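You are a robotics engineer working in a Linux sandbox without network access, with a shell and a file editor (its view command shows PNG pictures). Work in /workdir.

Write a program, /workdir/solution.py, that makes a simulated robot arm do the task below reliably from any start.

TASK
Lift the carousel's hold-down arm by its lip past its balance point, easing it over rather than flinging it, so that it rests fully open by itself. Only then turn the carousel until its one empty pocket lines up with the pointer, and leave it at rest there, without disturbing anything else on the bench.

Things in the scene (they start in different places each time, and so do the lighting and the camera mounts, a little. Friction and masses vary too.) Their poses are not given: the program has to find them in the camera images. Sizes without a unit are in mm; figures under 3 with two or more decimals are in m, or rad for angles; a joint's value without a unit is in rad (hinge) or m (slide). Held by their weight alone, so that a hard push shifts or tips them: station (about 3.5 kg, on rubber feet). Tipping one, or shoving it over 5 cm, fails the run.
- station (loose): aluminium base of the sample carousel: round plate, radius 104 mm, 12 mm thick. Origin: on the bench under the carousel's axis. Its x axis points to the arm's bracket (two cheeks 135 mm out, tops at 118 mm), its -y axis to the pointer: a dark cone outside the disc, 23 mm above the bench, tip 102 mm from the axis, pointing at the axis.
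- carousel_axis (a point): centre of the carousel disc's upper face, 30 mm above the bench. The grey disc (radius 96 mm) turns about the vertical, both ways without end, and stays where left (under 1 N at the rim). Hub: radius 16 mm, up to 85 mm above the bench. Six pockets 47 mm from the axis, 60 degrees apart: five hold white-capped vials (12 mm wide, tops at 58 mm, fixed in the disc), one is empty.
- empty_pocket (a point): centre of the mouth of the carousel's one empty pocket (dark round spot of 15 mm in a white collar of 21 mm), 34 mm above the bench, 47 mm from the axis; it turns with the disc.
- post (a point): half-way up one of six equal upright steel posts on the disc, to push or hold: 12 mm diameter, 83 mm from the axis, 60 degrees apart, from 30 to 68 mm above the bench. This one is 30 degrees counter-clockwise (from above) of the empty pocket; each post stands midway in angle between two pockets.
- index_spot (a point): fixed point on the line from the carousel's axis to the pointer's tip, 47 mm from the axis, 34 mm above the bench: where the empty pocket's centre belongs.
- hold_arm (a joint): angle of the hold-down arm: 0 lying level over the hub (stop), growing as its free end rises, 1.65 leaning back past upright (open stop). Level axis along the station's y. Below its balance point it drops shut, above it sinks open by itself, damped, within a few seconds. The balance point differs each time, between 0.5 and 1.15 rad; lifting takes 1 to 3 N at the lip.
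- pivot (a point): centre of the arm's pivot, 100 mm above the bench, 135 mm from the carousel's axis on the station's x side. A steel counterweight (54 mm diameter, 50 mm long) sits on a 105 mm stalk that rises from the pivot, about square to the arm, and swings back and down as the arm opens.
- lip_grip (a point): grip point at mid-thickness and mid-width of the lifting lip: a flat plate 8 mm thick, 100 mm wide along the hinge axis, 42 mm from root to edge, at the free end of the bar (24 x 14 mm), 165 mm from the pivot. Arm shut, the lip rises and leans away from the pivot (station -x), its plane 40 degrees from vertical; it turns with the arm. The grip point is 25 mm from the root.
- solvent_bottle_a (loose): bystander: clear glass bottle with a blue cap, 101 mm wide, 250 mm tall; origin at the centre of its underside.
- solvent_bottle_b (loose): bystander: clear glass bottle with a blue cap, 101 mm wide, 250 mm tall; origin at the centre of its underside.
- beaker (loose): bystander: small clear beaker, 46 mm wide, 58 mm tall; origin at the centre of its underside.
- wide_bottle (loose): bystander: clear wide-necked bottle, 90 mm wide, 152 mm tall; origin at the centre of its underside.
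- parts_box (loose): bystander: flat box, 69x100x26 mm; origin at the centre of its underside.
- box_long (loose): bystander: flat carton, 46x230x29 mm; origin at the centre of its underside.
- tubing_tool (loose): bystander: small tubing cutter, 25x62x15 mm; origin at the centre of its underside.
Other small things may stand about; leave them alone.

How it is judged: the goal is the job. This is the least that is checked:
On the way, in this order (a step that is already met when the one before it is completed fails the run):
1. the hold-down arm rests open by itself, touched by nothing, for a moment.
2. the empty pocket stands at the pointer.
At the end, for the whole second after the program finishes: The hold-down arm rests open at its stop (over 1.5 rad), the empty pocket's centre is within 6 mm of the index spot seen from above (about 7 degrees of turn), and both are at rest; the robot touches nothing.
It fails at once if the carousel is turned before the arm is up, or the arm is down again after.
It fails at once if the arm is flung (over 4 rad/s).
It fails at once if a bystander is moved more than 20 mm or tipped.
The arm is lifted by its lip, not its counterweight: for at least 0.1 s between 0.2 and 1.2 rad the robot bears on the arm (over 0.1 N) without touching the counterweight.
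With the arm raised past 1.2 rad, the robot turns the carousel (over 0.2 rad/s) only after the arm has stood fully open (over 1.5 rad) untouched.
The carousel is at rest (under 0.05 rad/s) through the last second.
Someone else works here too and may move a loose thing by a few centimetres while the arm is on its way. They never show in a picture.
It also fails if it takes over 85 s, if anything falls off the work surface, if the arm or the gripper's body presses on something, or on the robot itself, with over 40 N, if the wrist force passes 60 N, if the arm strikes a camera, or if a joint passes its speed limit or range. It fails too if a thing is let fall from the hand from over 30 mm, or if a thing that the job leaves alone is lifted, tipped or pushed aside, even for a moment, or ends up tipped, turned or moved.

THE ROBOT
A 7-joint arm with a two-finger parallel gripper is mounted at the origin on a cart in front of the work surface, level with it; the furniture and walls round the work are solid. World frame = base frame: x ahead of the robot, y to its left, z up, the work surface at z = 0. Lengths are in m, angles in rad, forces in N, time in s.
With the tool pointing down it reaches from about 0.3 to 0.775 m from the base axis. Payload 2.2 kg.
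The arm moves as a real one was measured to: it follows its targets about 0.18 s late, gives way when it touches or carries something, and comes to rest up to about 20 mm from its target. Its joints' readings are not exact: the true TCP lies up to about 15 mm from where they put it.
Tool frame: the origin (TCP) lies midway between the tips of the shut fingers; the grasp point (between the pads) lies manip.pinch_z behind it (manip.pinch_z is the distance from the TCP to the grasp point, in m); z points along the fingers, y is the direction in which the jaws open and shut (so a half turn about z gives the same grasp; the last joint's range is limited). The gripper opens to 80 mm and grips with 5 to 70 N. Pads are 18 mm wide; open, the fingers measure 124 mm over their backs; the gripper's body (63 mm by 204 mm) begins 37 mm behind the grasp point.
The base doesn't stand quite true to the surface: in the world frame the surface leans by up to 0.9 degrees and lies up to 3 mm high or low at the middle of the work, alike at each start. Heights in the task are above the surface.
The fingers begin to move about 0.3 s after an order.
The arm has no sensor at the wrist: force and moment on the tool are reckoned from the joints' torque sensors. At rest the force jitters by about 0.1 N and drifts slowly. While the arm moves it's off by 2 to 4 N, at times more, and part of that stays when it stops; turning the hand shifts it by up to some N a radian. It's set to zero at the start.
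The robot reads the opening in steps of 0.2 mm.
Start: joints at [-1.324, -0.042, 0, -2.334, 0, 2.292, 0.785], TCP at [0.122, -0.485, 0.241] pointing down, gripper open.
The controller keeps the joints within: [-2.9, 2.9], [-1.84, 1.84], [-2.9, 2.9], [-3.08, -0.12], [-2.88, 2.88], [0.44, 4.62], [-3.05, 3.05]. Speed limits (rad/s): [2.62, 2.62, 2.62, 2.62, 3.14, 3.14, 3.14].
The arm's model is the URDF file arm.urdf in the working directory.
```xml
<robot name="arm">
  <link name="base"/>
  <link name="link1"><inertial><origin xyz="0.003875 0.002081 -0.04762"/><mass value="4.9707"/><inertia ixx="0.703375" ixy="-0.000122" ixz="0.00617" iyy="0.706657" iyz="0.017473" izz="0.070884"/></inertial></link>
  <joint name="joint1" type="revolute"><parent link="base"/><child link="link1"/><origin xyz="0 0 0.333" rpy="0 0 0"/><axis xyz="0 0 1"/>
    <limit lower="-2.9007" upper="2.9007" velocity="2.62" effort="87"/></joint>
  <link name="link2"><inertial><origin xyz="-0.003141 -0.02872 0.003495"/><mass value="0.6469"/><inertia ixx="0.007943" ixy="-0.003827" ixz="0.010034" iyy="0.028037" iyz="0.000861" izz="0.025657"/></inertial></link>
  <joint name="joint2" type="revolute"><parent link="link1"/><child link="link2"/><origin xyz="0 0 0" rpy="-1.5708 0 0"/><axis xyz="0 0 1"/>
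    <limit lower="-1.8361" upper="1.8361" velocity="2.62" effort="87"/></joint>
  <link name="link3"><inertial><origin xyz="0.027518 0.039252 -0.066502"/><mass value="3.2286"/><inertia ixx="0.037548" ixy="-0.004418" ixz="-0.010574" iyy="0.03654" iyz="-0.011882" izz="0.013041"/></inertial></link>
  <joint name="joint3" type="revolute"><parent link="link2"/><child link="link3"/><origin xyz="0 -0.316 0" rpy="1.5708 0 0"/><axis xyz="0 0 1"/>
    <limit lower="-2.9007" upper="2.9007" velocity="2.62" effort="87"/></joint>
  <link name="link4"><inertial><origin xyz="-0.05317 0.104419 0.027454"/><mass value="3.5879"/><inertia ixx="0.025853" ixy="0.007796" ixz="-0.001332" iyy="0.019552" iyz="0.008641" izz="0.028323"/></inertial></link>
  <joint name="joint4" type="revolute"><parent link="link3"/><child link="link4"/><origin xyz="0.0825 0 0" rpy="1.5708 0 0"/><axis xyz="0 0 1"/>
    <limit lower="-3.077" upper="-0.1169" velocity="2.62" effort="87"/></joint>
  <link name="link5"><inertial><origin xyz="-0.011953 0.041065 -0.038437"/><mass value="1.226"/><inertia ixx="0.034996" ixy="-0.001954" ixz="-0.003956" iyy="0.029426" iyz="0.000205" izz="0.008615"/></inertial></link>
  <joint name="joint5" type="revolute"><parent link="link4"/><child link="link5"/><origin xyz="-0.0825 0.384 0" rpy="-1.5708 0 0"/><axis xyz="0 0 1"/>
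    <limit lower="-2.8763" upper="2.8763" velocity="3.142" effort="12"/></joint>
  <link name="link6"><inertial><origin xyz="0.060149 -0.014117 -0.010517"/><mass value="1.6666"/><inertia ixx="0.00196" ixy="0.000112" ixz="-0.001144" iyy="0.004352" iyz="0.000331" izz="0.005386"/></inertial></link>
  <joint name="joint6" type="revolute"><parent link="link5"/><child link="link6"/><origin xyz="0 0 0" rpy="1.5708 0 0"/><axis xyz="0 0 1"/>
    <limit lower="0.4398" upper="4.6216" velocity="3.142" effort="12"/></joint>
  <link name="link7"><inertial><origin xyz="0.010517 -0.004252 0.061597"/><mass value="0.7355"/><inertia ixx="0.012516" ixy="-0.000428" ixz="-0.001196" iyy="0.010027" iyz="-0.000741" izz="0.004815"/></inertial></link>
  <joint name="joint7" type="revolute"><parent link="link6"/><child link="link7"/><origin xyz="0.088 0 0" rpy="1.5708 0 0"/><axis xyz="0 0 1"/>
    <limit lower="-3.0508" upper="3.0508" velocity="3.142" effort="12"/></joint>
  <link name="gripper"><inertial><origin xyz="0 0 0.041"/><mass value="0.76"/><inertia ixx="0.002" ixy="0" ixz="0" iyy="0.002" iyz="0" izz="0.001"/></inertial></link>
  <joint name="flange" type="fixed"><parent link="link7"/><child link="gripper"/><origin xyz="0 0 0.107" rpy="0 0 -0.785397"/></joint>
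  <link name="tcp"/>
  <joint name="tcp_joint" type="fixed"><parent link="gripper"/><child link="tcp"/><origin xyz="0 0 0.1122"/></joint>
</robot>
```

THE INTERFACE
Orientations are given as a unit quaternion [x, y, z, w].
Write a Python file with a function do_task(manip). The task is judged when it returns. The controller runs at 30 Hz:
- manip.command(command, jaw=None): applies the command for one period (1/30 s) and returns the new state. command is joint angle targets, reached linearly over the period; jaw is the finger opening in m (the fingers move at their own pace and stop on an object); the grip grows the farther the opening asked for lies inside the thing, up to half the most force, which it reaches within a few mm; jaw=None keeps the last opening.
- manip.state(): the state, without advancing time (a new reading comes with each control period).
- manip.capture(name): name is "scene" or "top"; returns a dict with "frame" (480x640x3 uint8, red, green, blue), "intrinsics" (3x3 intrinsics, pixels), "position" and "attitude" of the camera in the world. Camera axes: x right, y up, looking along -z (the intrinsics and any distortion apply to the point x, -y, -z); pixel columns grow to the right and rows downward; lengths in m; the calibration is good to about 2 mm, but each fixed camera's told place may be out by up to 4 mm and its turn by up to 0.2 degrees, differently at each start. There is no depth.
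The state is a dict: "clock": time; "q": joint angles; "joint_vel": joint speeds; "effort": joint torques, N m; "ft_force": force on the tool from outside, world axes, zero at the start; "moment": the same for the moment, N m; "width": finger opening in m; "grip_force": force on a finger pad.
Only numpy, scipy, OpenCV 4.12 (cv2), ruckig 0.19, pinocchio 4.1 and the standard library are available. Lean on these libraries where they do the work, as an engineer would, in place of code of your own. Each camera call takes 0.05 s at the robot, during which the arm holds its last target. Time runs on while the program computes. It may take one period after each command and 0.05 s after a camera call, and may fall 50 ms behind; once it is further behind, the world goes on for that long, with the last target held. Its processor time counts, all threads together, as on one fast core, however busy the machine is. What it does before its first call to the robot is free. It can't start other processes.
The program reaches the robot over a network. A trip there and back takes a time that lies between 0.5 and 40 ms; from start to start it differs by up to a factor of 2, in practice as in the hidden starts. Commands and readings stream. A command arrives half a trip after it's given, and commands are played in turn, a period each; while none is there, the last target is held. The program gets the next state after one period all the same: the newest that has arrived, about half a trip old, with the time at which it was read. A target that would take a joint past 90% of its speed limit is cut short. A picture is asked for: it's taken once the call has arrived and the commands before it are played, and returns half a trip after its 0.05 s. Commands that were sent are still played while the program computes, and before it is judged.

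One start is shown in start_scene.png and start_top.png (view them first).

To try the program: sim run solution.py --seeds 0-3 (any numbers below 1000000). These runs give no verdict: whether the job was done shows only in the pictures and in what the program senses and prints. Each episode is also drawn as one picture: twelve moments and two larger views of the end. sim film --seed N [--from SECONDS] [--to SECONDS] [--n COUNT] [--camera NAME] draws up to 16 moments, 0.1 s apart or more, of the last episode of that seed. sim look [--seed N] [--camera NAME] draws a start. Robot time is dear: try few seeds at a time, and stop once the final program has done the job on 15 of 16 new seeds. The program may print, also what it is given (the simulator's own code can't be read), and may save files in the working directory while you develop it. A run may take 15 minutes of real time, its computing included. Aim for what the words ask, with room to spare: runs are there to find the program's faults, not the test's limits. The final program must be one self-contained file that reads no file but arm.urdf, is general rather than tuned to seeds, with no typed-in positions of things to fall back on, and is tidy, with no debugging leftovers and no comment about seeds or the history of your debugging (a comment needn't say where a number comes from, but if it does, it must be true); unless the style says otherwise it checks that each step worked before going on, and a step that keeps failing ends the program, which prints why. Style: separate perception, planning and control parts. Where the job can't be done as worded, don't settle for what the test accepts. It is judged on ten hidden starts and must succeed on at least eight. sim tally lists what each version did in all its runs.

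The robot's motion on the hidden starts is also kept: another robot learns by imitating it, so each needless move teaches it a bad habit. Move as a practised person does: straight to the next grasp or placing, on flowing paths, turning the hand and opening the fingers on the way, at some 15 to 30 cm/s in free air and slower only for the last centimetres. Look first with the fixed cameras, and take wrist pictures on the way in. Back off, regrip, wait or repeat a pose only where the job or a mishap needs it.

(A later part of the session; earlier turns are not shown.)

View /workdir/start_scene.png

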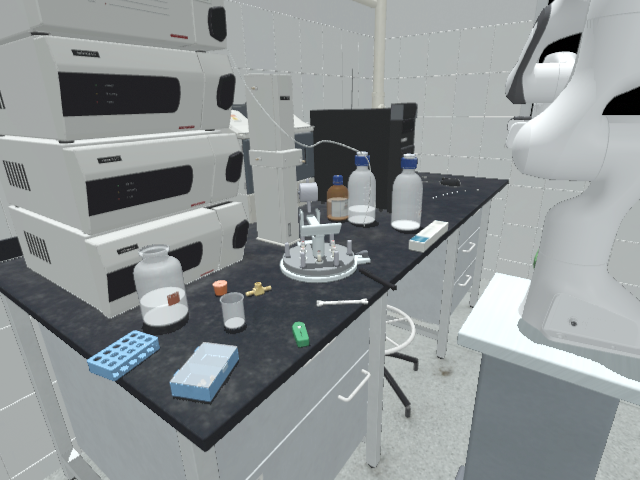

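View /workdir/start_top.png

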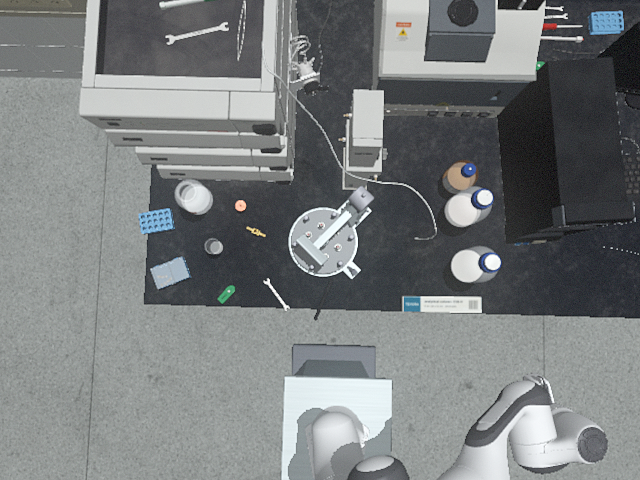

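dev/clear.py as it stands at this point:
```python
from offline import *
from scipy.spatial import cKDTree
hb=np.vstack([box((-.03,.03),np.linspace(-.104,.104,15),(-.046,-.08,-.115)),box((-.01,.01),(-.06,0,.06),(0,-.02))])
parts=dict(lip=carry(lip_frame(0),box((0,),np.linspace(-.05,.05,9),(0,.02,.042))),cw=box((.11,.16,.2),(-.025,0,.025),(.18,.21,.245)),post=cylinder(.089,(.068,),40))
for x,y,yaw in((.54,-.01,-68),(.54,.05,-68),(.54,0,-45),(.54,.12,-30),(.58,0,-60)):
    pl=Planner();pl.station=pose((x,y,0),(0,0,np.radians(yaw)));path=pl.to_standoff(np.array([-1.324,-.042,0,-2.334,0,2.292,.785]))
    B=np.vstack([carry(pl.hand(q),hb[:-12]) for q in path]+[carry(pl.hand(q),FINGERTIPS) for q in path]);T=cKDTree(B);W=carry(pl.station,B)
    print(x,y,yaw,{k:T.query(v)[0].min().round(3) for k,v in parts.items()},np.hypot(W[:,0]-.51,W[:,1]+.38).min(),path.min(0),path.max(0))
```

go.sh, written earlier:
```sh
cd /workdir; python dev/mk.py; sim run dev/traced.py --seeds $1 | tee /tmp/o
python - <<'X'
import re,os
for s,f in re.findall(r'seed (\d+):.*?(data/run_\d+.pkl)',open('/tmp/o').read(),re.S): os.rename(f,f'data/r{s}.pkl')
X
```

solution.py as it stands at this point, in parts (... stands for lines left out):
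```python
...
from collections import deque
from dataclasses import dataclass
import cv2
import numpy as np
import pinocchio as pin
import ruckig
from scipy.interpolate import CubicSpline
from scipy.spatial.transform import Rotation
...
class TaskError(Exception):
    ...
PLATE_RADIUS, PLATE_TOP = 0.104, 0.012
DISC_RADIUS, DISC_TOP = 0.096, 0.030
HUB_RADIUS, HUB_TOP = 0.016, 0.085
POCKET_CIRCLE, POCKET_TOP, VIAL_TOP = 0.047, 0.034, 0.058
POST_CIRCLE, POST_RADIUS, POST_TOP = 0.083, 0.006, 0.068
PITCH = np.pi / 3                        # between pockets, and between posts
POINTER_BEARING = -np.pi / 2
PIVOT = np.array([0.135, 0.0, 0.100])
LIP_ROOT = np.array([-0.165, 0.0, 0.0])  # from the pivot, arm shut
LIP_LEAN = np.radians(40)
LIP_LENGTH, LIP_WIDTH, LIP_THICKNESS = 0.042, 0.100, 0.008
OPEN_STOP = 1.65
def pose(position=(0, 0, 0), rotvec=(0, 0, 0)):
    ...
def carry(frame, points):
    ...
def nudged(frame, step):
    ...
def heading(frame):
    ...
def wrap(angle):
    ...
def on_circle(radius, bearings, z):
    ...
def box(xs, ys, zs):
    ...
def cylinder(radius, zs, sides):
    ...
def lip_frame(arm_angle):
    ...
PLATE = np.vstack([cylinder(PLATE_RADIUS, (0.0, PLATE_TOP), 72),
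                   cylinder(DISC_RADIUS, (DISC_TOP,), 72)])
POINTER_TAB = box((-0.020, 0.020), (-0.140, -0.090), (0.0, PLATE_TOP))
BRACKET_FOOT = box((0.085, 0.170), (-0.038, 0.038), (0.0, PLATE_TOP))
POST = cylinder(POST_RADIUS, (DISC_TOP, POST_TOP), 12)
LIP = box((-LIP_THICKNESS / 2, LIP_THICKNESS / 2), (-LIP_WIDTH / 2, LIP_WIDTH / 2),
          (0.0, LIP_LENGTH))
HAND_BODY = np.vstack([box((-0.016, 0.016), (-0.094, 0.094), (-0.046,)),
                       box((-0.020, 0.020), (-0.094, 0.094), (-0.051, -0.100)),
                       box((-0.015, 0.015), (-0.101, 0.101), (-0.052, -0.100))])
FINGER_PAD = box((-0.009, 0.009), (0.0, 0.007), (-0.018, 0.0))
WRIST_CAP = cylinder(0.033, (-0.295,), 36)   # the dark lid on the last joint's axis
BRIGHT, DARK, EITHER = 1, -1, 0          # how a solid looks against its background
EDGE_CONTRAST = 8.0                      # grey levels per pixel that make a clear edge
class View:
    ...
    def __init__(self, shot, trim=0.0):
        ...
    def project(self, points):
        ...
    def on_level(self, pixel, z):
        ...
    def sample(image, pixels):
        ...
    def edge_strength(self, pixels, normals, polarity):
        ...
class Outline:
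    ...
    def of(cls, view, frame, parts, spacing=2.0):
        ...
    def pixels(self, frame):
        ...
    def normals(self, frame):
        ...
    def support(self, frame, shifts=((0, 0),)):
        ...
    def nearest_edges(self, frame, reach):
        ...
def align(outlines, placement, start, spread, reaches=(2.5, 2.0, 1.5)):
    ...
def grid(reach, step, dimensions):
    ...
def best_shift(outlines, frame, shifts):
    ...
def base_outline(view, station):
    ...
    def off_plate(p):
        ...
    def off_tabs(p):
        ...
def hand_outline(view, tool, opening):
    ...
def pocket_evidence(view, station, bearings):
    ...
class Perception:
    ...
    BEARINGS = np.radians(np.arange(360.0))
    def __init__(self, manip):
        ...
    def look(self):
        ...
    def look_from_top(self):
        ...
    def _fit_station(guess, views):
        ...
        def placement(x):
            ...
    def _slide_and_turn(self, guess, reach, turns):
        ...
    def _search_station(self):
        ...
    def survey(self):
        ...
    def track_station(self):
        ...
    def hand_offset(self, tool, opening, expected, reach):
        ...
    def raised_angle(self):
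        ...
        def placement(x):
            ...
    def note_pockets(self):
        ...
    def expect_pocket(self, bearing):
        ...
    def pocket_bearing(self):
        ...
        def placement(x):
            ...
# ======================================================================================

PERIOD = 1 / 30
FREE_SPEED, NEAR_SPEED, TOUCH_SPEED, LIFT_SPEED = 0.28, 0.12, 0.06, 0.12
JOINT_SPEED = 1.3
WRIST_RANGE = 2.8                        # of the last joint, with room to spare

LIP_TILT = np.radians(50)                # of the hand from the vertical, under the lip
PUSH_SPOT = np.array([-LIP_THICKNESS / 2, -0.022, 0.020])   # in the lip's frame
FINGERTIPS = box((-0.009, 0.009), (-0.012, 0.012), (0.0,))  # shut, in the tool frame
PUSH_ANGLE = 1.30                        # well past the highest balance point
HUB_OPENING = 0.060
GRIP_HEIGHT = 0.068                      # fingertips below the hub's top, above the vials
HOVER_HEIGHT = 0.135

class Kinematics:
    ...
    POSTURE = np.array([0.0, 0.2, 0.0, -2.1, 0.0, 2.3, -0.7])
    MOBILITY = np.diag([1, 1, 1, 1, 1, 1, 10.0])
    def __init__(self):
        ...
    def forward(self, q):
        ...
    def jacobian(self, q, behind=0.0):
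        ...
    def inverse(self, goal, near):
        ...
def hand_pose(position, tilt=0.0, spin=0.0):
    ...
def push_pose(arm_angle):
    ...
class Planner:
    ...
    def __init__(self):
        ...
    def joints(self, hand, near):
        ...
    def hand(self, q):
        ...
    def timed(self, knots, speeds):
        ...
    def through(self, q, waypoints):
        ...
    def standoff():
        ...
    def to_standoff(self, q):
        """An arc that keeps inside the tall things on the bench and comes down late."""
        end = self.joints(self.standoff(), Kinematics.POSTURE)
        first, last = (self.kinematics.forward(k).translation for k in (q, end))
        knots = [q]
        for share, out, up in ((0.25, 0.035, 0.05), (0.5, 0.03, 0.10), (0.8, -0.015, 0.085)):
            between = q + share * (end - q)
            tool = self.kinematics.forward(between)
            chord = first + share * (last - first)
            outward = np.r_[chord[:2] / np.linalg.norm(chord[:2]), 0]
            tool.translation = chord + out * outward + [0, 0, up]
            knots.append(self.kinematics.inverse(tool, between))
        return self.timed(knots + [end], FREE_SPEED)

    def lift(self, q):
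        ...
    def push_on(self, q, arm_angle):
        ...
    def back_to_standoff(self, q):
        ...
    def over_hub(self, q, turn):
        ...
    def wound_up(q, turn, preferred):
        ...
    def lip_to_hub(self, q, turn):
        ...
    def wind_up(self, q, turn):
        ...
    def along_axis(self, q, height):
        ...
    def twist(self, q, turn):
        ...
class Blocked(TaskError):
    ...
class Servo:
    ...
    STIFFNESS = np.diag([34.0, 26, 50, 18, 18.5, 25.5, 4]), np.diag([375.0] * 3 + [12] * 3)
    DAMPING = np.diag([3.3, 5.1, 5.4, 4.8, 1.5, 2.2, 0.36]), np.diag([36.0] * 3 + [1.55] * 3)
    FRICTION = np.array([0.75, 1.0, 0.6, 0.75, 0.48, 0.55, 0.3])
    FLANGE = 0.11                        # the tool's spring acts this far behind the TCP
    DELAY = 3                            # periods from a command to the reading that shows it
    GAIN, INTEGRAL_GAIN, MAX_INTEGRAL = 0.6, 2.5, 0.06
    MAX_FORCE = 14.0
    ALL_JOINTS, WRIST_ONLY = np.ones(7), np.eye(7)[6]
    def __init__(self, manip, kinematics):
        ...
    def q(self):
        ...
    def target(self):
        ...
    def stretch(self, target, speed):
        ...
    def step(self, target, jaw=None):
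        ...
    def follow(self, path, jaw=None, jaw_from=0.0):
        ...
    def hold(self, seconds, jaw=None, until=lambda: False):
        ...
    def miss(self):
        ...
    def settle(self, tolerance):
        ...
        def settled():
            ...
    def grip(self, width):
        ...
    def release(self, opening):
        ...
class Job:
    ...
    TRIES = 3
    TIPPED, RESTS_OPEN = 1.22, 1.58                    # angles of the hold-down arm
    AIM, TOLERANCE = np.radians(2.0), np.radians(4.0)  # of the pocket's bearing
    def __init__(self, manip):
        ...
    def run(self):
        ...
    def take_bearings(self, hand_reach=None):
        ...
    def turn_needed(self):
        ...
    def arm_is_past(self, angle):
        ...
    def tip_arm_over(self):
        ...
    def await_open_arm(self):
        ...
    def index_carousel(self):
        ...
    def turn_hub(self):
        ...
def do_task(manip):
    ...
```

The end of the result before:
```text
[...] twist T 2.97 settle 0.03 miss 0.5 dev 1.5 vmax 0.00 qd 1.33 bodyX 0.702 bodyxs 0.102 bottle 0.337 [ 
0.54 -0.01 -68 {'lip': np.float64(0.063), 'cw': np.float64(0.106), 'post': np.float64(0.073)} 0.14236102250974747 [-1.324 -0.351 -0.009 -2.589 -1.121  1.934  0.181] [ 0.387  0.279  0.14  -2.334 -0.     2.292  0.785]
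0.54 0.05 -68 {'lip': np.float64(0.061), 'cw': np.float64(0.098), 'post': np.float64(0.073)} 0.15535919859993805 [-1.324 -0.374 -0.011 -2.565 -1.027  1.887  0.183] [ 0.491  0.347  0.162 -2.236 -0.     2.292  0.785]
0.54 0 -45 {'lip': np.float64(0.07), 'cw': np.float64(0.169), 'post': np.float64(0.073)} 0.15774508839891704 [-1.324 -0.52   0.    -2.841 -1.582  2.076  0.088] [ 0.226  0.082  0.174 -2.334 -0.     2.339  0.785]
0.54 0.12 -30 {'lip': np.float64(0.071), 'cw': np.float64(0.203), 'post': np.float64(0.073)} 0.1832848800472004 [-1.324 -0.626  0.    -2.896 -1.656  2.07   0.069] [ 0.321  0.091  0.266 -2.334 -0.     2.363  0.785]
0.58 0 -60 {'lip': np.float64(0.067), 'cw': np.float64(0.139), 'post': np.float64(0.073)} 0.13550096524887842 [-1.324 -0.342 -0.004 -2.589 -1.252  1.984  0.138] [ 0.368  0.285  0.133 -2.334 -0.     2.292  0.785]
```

```bash
cd /workdir; python - <<'E'
t=open('solution.py').read()
t=t.replace('''            tool.translation = chord + out''','''            wrist = chord - WRIST_BEHIND * tool.rotation[:, 2]
            out = max(out, WRIST_CLEARANCE - np.linalg.norm(wrist[:2]))
            tool.translation = chord + out''')
t=t.replace('''
LIP_TILT =''','''WRIST_BEHIND, WRIST_CLEARANCE = 0.22, 0.33   # from the TCP; from the robot's base axis

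LIP_TILT =''')
open('solution.py','w').write(t)
E
python dev/clear.py; bash dev/go.sh 3
```

```text
0.54 -0.01 -68 {'lip': np.float64(0.063), 'cw': np.float64(0.106), 'post': np.float64(0.073)} 0.14236102250974747 [-1.324 -0.351 -0.009 -2.589 -1.121  1.934  0.181] [ 0.387  0.279  0.14  -2.334 -0.     2.292  0.785]
0.54 0.05 -68 {'lip': np.float64(0.061), 'cw': np.float64(0.098), 'post': np.float64(0.073)} 0.15535919859993805 [-1.324 -0.374 -0.011 -2.565 -1.027  1.887  0.183] [ 0.491  0.347  0.162 -2.236 -0.     2.292  0.785]
0.54 0 -45 {'lip': np.float64(0.07), 'cw': np.float64(0.169), 'post': np.float64(0.073)} 0.15774508839891704 [-1.324 -0.52   0.    -2.841 -1.582  2.076  0.088] [ 0.226  0.082  0.174 -2.334 -0.     2.339  0.785]
0.54 0.12 -30 {'lip': np.float64(0.07), 'cw': np.float64(0.194), 'post': np.float64(0.073)} 0.1841010802792061 [-1.324 -0.615  0.    -2.869 -1.656  2.07   0.074] [ 0.318  0.091  0.266 -2.334 -0.     2.363  0.785]
0.58 0 -60 {'lip': np.float64(0.067), 'cw': np.float64(0.139), 'post': np.float64(0.073)} 0.13550096524887842 [-1.324 -0.342 -0.004 -2.589 -1.252  1.984  0.138] [ 0.368  0.285  0.133 -2.334 -0.     2.292  0.785]
seed 3: ran (17.38 s, 0.44 s of it while the program computed)
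  peaks (forces smoothed over 0.04 s; joint_speed as a share of its limit): {'wrist_N': 10.96, 'joint_speed': 0.44}; upsets: ['station was moved 25 mm at 2.5 s']
  printed:
     0.12 survey [547.  20.] -47.6
     3.62 track_station [540.8  -4.2] -47.4
     3.62 hand_offset [-7.2 -5.3 -1.9]
     7.65 raised_angle 1.64
     7.65 turn_needed 111.7
     9.50 track_station [540.6  -4.3] -47.5
     9.50 hand_offset [-2.8 -2.4 -5.3]
     9.50 raised_angle 1.64
    11.67 grip (True, 0.03144, 35.0, array([ 3.2,  3.9, 68.1]))
    11.67 turn_needed 111.6
    14.03 track_station [540.7  -4.4] -47.5
    14.03 turn_needed -0.2
    16.01 track_station [540.7  -4.4] -47.5
    16.01 raised_angle 1.64
    16.01 turn_needed -0.1
    Done: the arm rests open, the pocket is 0.1 degrees from the pointer.
    data/run_114526543.pkl
seed 3 drawn, picture: /workdir/pics/film_14_3.png
1 run
```

View /workdir/pics/film_14_3.png

```bash
cd /workdir; sim film --seed 3 --from 4.2 --to 8.7 --n 16 --camera top; cat > dev/lg.py <<'E'
import sys,pickle;sys.path[:0]=['.']
from solution import *
np.set_printoptions(precision=1,suppress=True,linewidth=200)
d=pickle.load(open(f'data/r{sys.argv[1]}.pkl','rb'));k=Kinematics()
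for c,j,s,tg,h in d['log'][::int(sys.argv[2])]:
    print(f"{s['clock']:5.2f}",h*1e3,'err',(k.forward(s['q']).translation-k.forward(tg).translation)*1e3,'F',s['ft_force'],'Mz',round(s['moment'][2],2),round(s['width']*1e3),round(s['q'][6],3),round(tg[6],3))
E
python dev/lg.py 3 4
```

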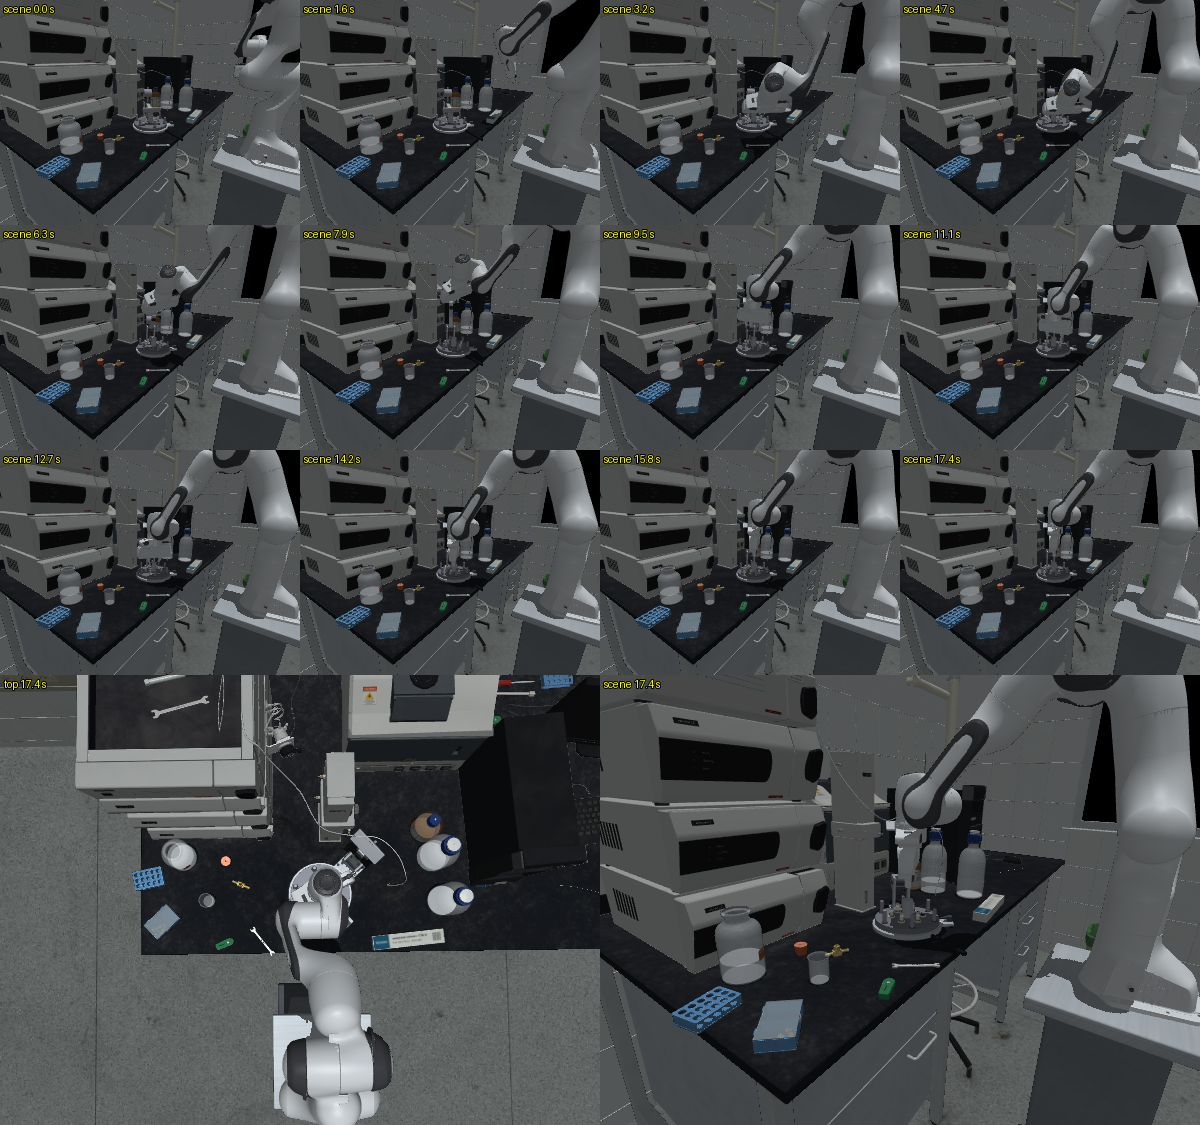

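```text
picture: /workdir/pics/part_0_3.png
 0.22 [  85.2 -655.3  233.7] err [-0. -0. -0.] F [-0.1 -0.   0.1] Mz -0.0 80 0.785 0.785
 0.35 [  84.8 -655.1  233.2] err [-1.8 -1.2 -0.7] F [ 0.3 -0.9 -0.5] Mz 0.01 80 0.785 0.782
 0.48 [  83.9 -650.4  230.8] err [-7.3 -5.1 -4.4] F [-0.6 -1.8 -0.5] Mz -0.01 80 0.779 0.763
 0.62 [  83.8 -633.4  230.5] err [-11.5 -10.5  -7.5] F [-1.3 -2.1 -1.7] Mz -0.03 80 0.752 0.723
 0.75 [  82.6 -602.2  235.8] err [-11.  -13.5  -6.6] F [-1.1 -0.8 -2.2] Mz -0.04 80 0.703 0.666
 0.88 [  78.  -564.4  244.6] err [ -8.3 -12.7  -3.3] F [-0.4 -0.6 -0.9] Mz -0.04 80 0.641 0.604
 1.02 [  70.2 -529.6  252.5] err [ -8.6 -12.1  -1.6] F [-1.3 -0.1 -1.9] Mz -0.05 80 0.575 0.544
 1.15 [  61.7 -498.8  258. ] err [-11.5 -14.3  -3. ] F [-1.7 -1.  -1.4] Mz -0.06 80 0.513 0.49
 1.28 [  53.6 -466.2  263.2] err [-12.2 -16.8  -4.8] F [-1.6 -1.3 -1.8] Mz -0.05 80 0.461 0.44
 1.42 [  44.5 -430.   269.6] err [ -9.8 -17.5  -4.5] F [-1.9 -0.5 -1.8] Mz -0.05 80 0.416 0.394
 1.55 [  32.5 -392.8  276. ] err [ -7.3 -17.2  -2.1] F [-2.1 -0.4 -1. ] Mz -0.06 78 0.374 0.349
 1.68 [  17.4 -357.4  280. ] err [ -6.7 -17.8   0.7] F [-2.  -0.9 -0.8] Mz -0.06 66 0.33 0.304
 1.82 [  -0.3 -323.7  279.6] err [ -6.9 -19.5   2.8] F [-2.5 -1.2 -0.9] Mz -0.07 52 0.282 0.258
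 1.95 [ -20.6 -290.3  274.8] err [ -6.9 -20.    4. ] F [-2.4 -2.5 -0.9] Mz -0.1 39 0.235 0.214
 2.08 [ -41.8 -256.6  267.2] err [ -5.4 -18.6   4.7] F [-2.7 -1.5 -1.4] Mz -0.07 26 0.193 0.174
 2.22 [ -63.  -225.5  258.7] err [ -4.9 -16.9   6.2] F [-2.9  0.1 -0.3] Mz -0.04 12 0.155 0.14
 2.35 [ -82.  -196.7  248.3] err [ -5.3 -15.5   7. ] F [-3.  -1.3 -0.9] Mz -0.08 1 0.126 0.117
 2.48 [ -97.8 -169.   235.5] err [ -7.  -14.1   6.7] F [-3.3 -3.1 -1.4] Mz -0.12 0 0.108 0.107
 2.62 [-109.3 -141.4  221.1] err [ -9.7 -13.    6.9] F [-5.  -2.2 -1. ] Mz -0.15 0 0.105 0.111
 2.75 [-115.1 -110.7  206.4] err [ -8.9 -12.6  10.6] F [-2.3 -2.9 -0.2] Mz -0.11 0 0.111 0.128
 2.88 [-119.4  -78.6  187.1] err [ -6.4 -11.4  14.2] F [-1.9 -3.8  0.3] Mz -0.11 0 0.133 0.151
 3.02 [-125.5  -49.7  161.5] err [-3.3 -7.3 11.9] F [-1.  -2.2 -1.5] Mz -0.02 0 0.163 0.176
 3.15 [-132.   -30.3  136.9] err [-1.  -2.1  4. ] F [-1.9 -2.2 -0.8] Mz -0.02 0 0.189 0.192
 3.28 [-135.7  -22.2  124. ] err [-0.3  1.1 -2. ] F [-1.4 -2.  -1.2] Mz -0.03 0 0.202 0.198
 3.42 [-136.1  -20.8  123.2] err [ 0.1  1.6 -1.8] F [-2.4 -3.6 -0.6] Mz -0.11 0 0.203 0.199
 3.73 [-150.4   -8.3  121.8] err [ 0.3  1.6 -1.2] F [-2.7 -3.2 -0.8] Mz -0.11 0 0.203 0.199
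 3.86 [-149.8   -8.6  121.8] err [-0.8  2.9 -0.3] F [-3.1 -2.5 -1.1] Mz -0.09 0 0.203 0.201
 3.99 [-145.6  -10.1  121.7] err [-2.8  4.7  2.3] F [-1.5 -2.5 -0.5] Mz -0.08 0 0.203 0.208
 4.12 [-135.4  -12.8  120.1] err [-4.2  5.7  5.2] F [-2.2 -3.2 -0.8] Mz -0.1 0 0.208 0.218
 4.26 [-120.6  -16.6  115. ] err [-4.6  5.1  5.8] F [-1.7 -2.2 -0.3] Mz -0.08 0 0.221 0.23
 4.39 [-105.4  -19.9  107.7] err [-4.4  4.5  3.8] F [-2.9 -3.4 -1.1] Mz -0.13 0 0.234 0.239
 4.53 [-92.3 -21.3 101.3] err [-4.3  5.4  1.5] F [-1.6 -3.4 -0.3] Mz -0.11 0 0.244 0.244
 4.66 [-79.8 -21.5  97.3] err [-4.3  5.8  0.2] F [-2.1 -3.1 -0.7] Mz -0.11 0 0.247 0.244
 4.79 [-67.3 -21.4  96.2] err [-3.   4.3 -1.4] F [-1.1 -3.   0.2] Mz -0.08 0 0.246 0.236
 4.92 [-57.5 -21.7  98.3] err [-1.2  1.5 -4.3] F [-1.5 -4.  -1.3] Mz -0.14 0 0.232 0.217
 5.06 [-52.2 -21.7 104.9] err [ 0.4 -0.  -6.5] F [-0.9 -3.3 -1. ] Mz -0.1 0 0.204 0.181
 5.19 [-51.5 -21.7 115.2] err [ 0.   0.3 -7.2] F [-1.9 -2.  -1.4] Mz -0.06 0 0.156 0.125
 5.33 [-52.7 -22.5 126.9] err [-2.4  1.7 -8.5] F [-2.3 -3.3 -2.3] Mz -0.09 0 0.092 0.051
 5.46 [-51.  -23.  141.1] err [-3.9  2.7 -9.1] F [-2.1 -2.2 -1.4] Mz -0.09 0 0.013 -0.033
 5.59 [-46.4 -23.3 156.7] err [-4.4  2.8 -8.7] F [-3.6 -1.8 -1.9] Mz -0.27 0 -0.077 -0.124
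 5.72 [-40.5 -23.8 172.2] err [-5.   2.7 -7.9] F [-2.7 -2.8 -0.3] Mz -0.15 0 -0.17 -0.216
 5.86 [-33.2 -24.1 187.1] err [-5.4  2.7 -7.1] F [-4.5 -2.7 -1.1] Mz -0.33 0 -0.263 -0.309
 5.99 [-24.6 -24.4 201.2] err [-5.7  2.6 -6.4] F [-5.2 -2.1 -0.3] Mz -0.39 0 -0.356 -0.401
 6.12 [-14.6 -24.2 214.6] err [-5.6  2.7 -5.5] F [-4.4 -2.7 -0.3] Mz -0.35 0 -0.448 -0.493
 6.26 [ -3.3 -23.3 227.1] err [-4.7  3.1 -4.7] F [-3.2 -2.7 -0.1] Mz -0.28 0 -0.54 -0.583
 6.39 [  8.8 -22.4 238.3] err [-4.   3.7 -4.1] F [-3.4 -2.8  0.2] Mz -0.23 0 -0.63 -0.673
 6.53 [ 21.2 -22.  248.5] err [-3.9  4.3 -3.4] F [-2.1 -2.5 -0.4] Mz -0.08 0 -0.718 -0.76
 6.66 [ 34.1 -21.7 258.2] err [-4.3  5.1 -1.9] F [-2.  -3.5  0. ] Mz -0.08 0 -0.805 -0.846
 6.79 [ 48.3 -21.7 265.6] err [-4.4  5.3 -1.7] F [-2.8 -2.2 -0. ] Mz -0.11 0 -0.889 -0.929
 6.92 [ 63.3 -21.6 271.4] err [-4.2  5.1 -1.5] F [-2.  -2.9 -0.8] Mz -0.06 0 -0.972 -1.01
 7.06 [ 78.2 -21.5 275.1] err [-3.   3.9 -1.4] F [-0.8 -3.4  0.1] Mz -0.04 0 -1.05 -1.079
 7.19 [ 90.  -21.5 277.2] err [-0.9  1.6 -1.4] F [-0.4 -3.1 -0.5] Mz -0.02 0 -1.111 -1.124
 7.33 [ 95.9 -21.6 278.4] err [ 0.4  0.1 -0.9] F [-1.5 -3.2 -0.5] Mz -0.03 0 -1.143 -1.143
 7.46 [ 96.6 -21.5 279. ] err [ 0.5  0.1 -0.5] F [-2.  -3.2 -0.8] Mz -0.05 0 -1.15 -1.146
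 7.59 [ 96.6 -21.5 279. ] err [ 0.5  0.1 -0.5] F [-1.2 -3.3 -0.4] Mz -0.02 0 -1.15 -1.146
 7.78 [ 96.6 -21.5 279. ] err [ 0.9 -0.5  0.1] F [-1.2 -3.2 -0.6] Mz -0.04 0 -1.15 -1.146
 7.92 [ 96.1 -21.6 278.5] err [ 3.1 -4.4  3.3] F [-0.7 -3.9 -0.1] Mz -0.02 0 -1.15 -1.148
 8.05 [ 88.9 -20.5 272.2] err [ 5.6 -8.8  6.3] F [-0.6 -4.1 -0. ] Mz -0.03 6 -1.15 -1.152
 8.18 [ 71.2 -16.8 259. ] err [ 6.5 -8.9  7.5] F [-1.1 -3.3 -0.4] Mz -0.01 19 -1.15 -1.155
 8.32 [ 48.9 -13.3 242.3] err [ 5. -6.  8.] F [-1.6 -3.2 -0.7] Mz 0.04 32 -1.15 -1.147
 8.45 [ 30.4 -11.6 226.5] err [ 2.5 -3.6 10.7] F [-2.6 -3.  -0.8] Mz 0.04 45 -1.139 -1.121
 8.58 [ 18.4 -11.3 208.8] err [ 0.  -2.9 13.5] F [-2.1 -3.1 -0.7] Mz 0.05 58 -1.102 -1.068
 8.72 [ 11.3  -9.6 186.7] err [-1.  -2.7 14. ] F [-2.3 -3.3 -0.9] Mz 0.05 60 -1.037 -0.993
 8.85 [  7.5  -4.7 162.4] err [ 1.1 -2.3  9.6] F [-1.9 -2.7 -2. ] Mz 0.05 60 -0.955 -0.92
 8.98 [  4.3  -0.  142.3] err [ 2.7 -1.1  2. ] F [-1.6 -3.9 -2. ] Mz 0.05 60 -0.888 -0.871
 9.12 [  1.2   1.8 133. ] err [ 2.1  0.5 -2.6] F [-1.9 -3.  -1.5] Mz 0.06 60 -0.854 -0.853
 9.25 [  0.5   1.8 132.8] err [ 1.6  0.9 -2.2] F [-3.1 -3.  -0.8] Mz 0.11 60 -0.848 -0.851
 9.60 [  1.8   7.8 131.4] err [ 2.4  0.9 -0. ] F [-2.6 -2.7 -0.9] Mz 0.1 60 -0.848 -0.851
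 9.73 [  1.6   7.6 131.2] err [2.5 1.2 2.3] F [-2.1 -2.9 -0.6] Mz 0.09 60 -0.848 -0.851
 9.87 [ -0.    5.6 128.3] err [0.9 1.9 6.8] F [-2.4 -2.6 -0.7] Mz 0.1 60 -0.848 -0.852
10.00 [ -1.7   2.3 118.9] err [-0.8  2.1  9.7] F [-1.7 -2.3 -0.4] Mz 0.06 60 -0.85 -0.854
10.13 [ -2.1  -1.  103.8] err [-1.7  1.2  7.6] F [-3.  -3.4 -0.6] Mz 0.1 60 -0.856 -0.856
10.27 [-1.8 -2.5 89.2] err [-1.7  0.4  3.3] F [-2.1 -3.5 -1.8] Mz 0.08 60 -0.858 -0.856
10.40 [-2.2 -2.8 79.7] err [-2.2  0.4  1.6] F [-2.8 -1.6 -1.9] Mz 0.11 60 -0.858 -0.855
10.53 [-1.5 -2.1 75.1] err [-1.8  0.1  2.4] F [-2.2 -2.  -1.2] Mz 0.08 60 -0.858 -0.855
10.67 [ 0.1 -0.3 72.9] err [ 0.1 -0.1  3.3] F [-2.1 -3.2 -1.3] Mz 0.07 60 -0.858 -0.854
10.80 [ 0.5  0.2 70.4] err [ 0.6 -0.2  2.2] F [-2.3 -2.8 -0.7] Mz 0.09 60 -0.858 -0.854
10.93 [-0.1 -0.3 68.4] err [-0.3 -0.2  0.4] F [-2.7 -2.4 -0.5] Mz 0.1 60 -0.858 -0.853
11.07 [-0.1 -0.4 68.3] err [-0.4 -0.2  0.3] F [-2.5 -2.6 -0.9] Mz 0.1 60 -0.858 -0.853
11.20 [-0.1 -0.4 68.3] err [-0.4 -0.2  0.3] F [-2.4 -2.6 -1.1] Mz 0.1 60 -0.858 -0.853
11.33 [-0.1 -0.4 68.3] err [-0.3 -0.2  0.3] F [-2.6 -2.8 -1.4] Mz 0.1 59 -0.858 -0.853
11.47 [-0.1 -0.4 68.3] err [-0.4 -0.2  0.3] F [-2.8 -2.5 -1.4] Mz 0.11 48 -0.858 -0.853
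11.60 [ 2.   2.3 68.2] err [3.1 0.1 0.2] F [ 5.7 -1.1 -4.9] Mz 0.13 35 -0.858 -0.853
11.73 [ 3.2  3.9 68.1] err [5.  0.2 0.1] F [-2.7 -1.9  0.5] Mz 0.12 31 -0.858 -0.854
11.87 [ 3.2  3.9 68.1] err [5.  0.2 0.1] F [-2.6 -2.   0.5] Mz 0.1 31 -0.858 -0.871
12.00 [ 3.2  3.8 68.1] err [5.  0.2 0.1] F [-4.4 -1.6  1.8] Mz 0.04 31 -0.881 -0.932
12.13 [ 3.1  3.7 68.1] err [4.8 0.2 0.1] F [-4.1 -2.   1.8] Mz 0.03 31 -0.968 -1.051
12.27 [ 2.9  3.4 68.1] err [4.4 0.2 0.1] F [-2.6 -3.8  3.1] Mz -0.01 31 -1.116 -1.211
12.40 [ 2.7  2.9 68.1] err [ 4.  -0.   0.1] F [-3.6 -4.7  3. ] Mz 0.09 31 -1.295 -1.384
12.53 [ 2.6  2.5 68.1] err [ 3.6 -0.3  0.1] F [-2.7 -4.   3.2] Mz 0.06 31 -1.473 -1.558
12.67 [ 2.7  2.  68.1] err [ 3.3 -0.6  0.1] F [-2.3 -4.5  2.8] Mz 0.08 31 -1.644 -1.731
12.80 [ 2.8  1.6 68.1] err [ 3.  -1.   0.1] F [-2.8 -4.4  3.4] Mz 0.1 31 -1.815 -1.904
12.93 [ 2.9  1.1 68.1] err [ 2.8 -1.4  0.1] F [-0.5 -3.9 -4.1] Mz 0.1 31 -1.987 -2.078
13.07 [ 3.2  0.8 68. ] err [ 2.7 -1.8  0. ] F [-2.4 -4.5  1.1] Mz 0.08 31 -2.163 -2.251
13.20 [ 3.5  0.5 68. ] err [ 2.7 -2.3  0. ] F [-3.3 -4.   3.1] Mz 0.07 31 -2.336 -2.424
13.33 [ 3.8  0.1 67.9] err [ 2.7 -2.7 -0. ] F [ 1.3 -3.8 -4.8] Mz 0.05 31 -2.509 -2.587
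13.47 [ 4.1 -0.1 67.9] err [ 2.7 -3.1 -0.1] F [ 4.2 -4.1 -5.1] Mz 0.1 31 -2.664 -2.712
13.60 [ 4.3 -0.2 67.9] err [ 2.8 -3.3 -0.1] F [ 1.9 -4.7 -3.6] Mz 0.13 31 -2.766 -2.78
13.73 [ 4.4 -0.2 67.9] err [ 2.8 -3.4 -0.1] F [ 1.5 -4.8 -1.6] Mz 0.1 31 -2.806 -2.8
13.87 [ 4.4 -0.2 67.9] err [ 2.8 -3.4 -0. ] F [ 1.1 -4.4 -0.8] Mz 0.08 31 -2.808 -2.801
14.17 [ 4.4 -0.2 67.9] err [ 2.8 -3.4 -0.1] F [ 1.  -4.2 -0.8] Mz 0.07 31 -2.808 -2.801
14.30 [ 4.4 -0.2 67.9] err [ 2.8 -3.4 -0.1] F [ 1.  -4.2 -0.8] Mz 0.07 31 -2.808 -2.801
14.43 [ 4.2 -0.2 67.9] err [ 2.8 -3.3 -0. ] F [-0.4 -3.2 -0.9] Mz 0.13 37 -2.808 -2.801
14.57 [ 4.2 -0.1 67.9] err [ 2.8 -3.2 -0.1] F [-0.9 -2.7 -1.2] Mz 0.11 49 -2.808 -2.801
14.70 [ 4.1 -0.  67.9] err [ 2.7 -3.1 -1. ] F [-1.1 -2.3 -1.2] Mz 0.08 59 -2.808 -2.801
14.83 [ 3.   0.2 68.3] err [ 2.  -2.2 -5.1] F [-0.2 -3.2 -1.5] Mz 0.13 60 -2.807 -2.801
14.97 [ 1.3 -0.4 73.9] err [ 0.4 -1.3 -9. ] F [-1.  -2.  -2.6] Mz 0.09 60 -2.806 -2.802
15.10 [ 0.5 -1.2 87.6] err [-0.6 -1.2 -8.8] F [ 0.7 -2.9 -1.4] Mz 0.13 60 -2.806 -2.803
15.23 [  0.3  -1.4 105.1] err [-0.9 -1.2 -5.6] F [-0.4 -2.9 -0.7] Mz 0.11 60 -2.806 -2.804
15.37 [  0.2  -1.4 120.5] err [-1.  -1.1 -2.8] F [ 0.7 -2.9 -0.3] Mz 0.12 60 -2.806 -2.804
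15.50 [ -0.3  -1.8 129.7] err [-1.6 -1.  -1.7] F [ 0.5 -2.  -1.4] Mz 0.08 60 -2.806 -2.805
15.63 [ -0.7  -2.1 132.7] err [-2.1 -0.9 -1.9] F [ 0.5 -1.9 -0.1] Mz 0.09 60 -2.805 -2.805
15.77 [ -1.   -2.  132.7] err [-2.2 -0.7 -2.3] F [ 1.7 -2.1 -1.2] Mz 0.11 60 -2.803 -2.805
```

View /workdir/pics/part_0_3.png

```bash
cd /workdir; bash dev/go.sh 0-2
```

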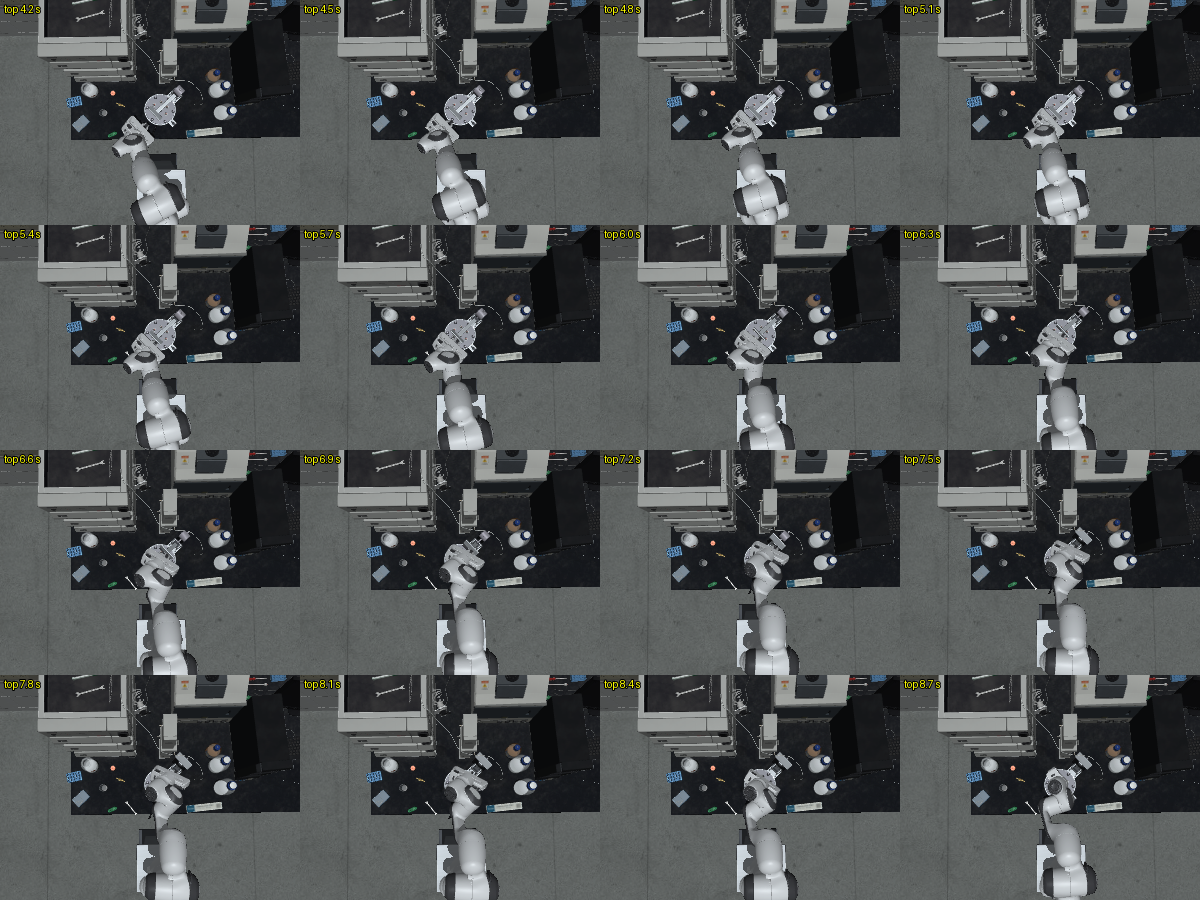

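```text
seed 0: ran (3.95 s)
  peaks (forces smoothed over 0.04 s; joint_speed as a share of its limit): {'wrist_N': 5.99, 'joint_speed': 0.31}
  printed:
     0.11 survey [550.9  18.4] -65.4
    Stopped the hand met 14 N on its way
    data/run_114608900.pkl
seed 1: ran (24.17 s, 0.43 s of it while the program computed)
  peaks (forces smoothed over 0.04 s; joint_speed as a share of its limit): {'wrist_N': 11.45, 'joint_speed': 0.44}
  printed:
     0.12 survey [537.9 118.4] -33.1
     3.73 track_station [537.9 118.4] -33.1
     3.73 hand_offset [-8.3  2.1 -1.4]
     7.69 raised_angle 1.64
     7.69 turn_needed -132.1
     9.52 track_station [537.7 118.3] -33.1
     9.52 hand_offset [-4.6  5.1 -5.9]
     9.52 raised_angle 1.64
    11.68 grip (True, 0.031200000000000002, 35.0, array([-0.4,  1.9, 68.5]))
    11.68 turn_needed -131.7
    Turning stopped: the hand met 15 N on its way.
    15.19 track_station [537.6 118.2] -33.1
    15.19 raised_angle 1.64
    15.19 turn_needed -74.0
    15.19 turn_needed -74.0
    15.74 track_station [537.6 118.2] -33.1
    15.74 hand_offset [-4.9  3.9 -5.8]
    17.94 grip (True, 0.031200000000000002, 35.0, array([ 5.8,  3.1, 67.7]))
    17.94 turn_needed -74.0
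    Turning stopped: the hand stopped 9 mm short.
    22.82 track_station [537.6 118.1] -33.1
    22.82 raised_angle 1.64
    22.82 turn_needed 0.8
    Done: the arm rests open, the pocket is 0.8 degrees from the pointer.
    data/run_112450519.pkl
seed 2: ran (24.06 s, 0.54 s of it while the program computed)
  peaks (forces smoothed over 0.04 s; joint_speed as a share of its limit): {'wrist_N': 10.84, 'joint_speed': 0.44}; upsets: ['station was moved 19 mm at 3.3 s']
  printed:
     0.11 survey [568.3  75.7] -57.0
     3.91 track_station [585.   66.8] -57.0
     3.91 hand_offset [-3.9  1.2 -0.9]
     7.97 raised_angle 1.64
     7.97 turn_needed -172.2
     9.83 track_station [584.8  66.6] -56.8
     9.83 hand_offset [ 0.9  1.6 -3.1]
     9.88 raised_angle 1.64
    12.05 grip (True, 0.031200000000000002, 34.9, array([-0.3,  1.9, 68.2]))
    12.05 turn_needed -172.1
    Turning stopped: the hand met 15 N on its way.
    15.93 track_station [584.8  66.3] -56.8
    15.93 raised_angle 1.64
    15.93 turn_needed -83.6
    15.93 turn_needed -83.6
    16.48 track_station [584.6  66.4] -56.8
    16.54 hand_offset [-1.2  1.1  2.7]
    18.81 grip (True, 0.03144, 34.9, array([ 5.1, -1.1, 67.5]))
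    18.81 turn_needed -83.6
    20.76 track_station [584.5  66.4] -56.7
    20.81 turn_needed 0.8
    22.69 track_station [584.6  66.3] -56.8
    22.76 raised_angle 1.64
    22.76 turn_needed 0.8
    Done: the arm rests open, the pocket is 0.8 degrees from the pointer.
    data/run_110960493.pkl
seed 0 drawn, picture: /workdir/pics/film_17_0.png
seed 1 drawn, picture: /workdir/pics/film_17_1.png
seed 2 drawn, picture: /workdir/pics/film_17_2.png
3 run
```

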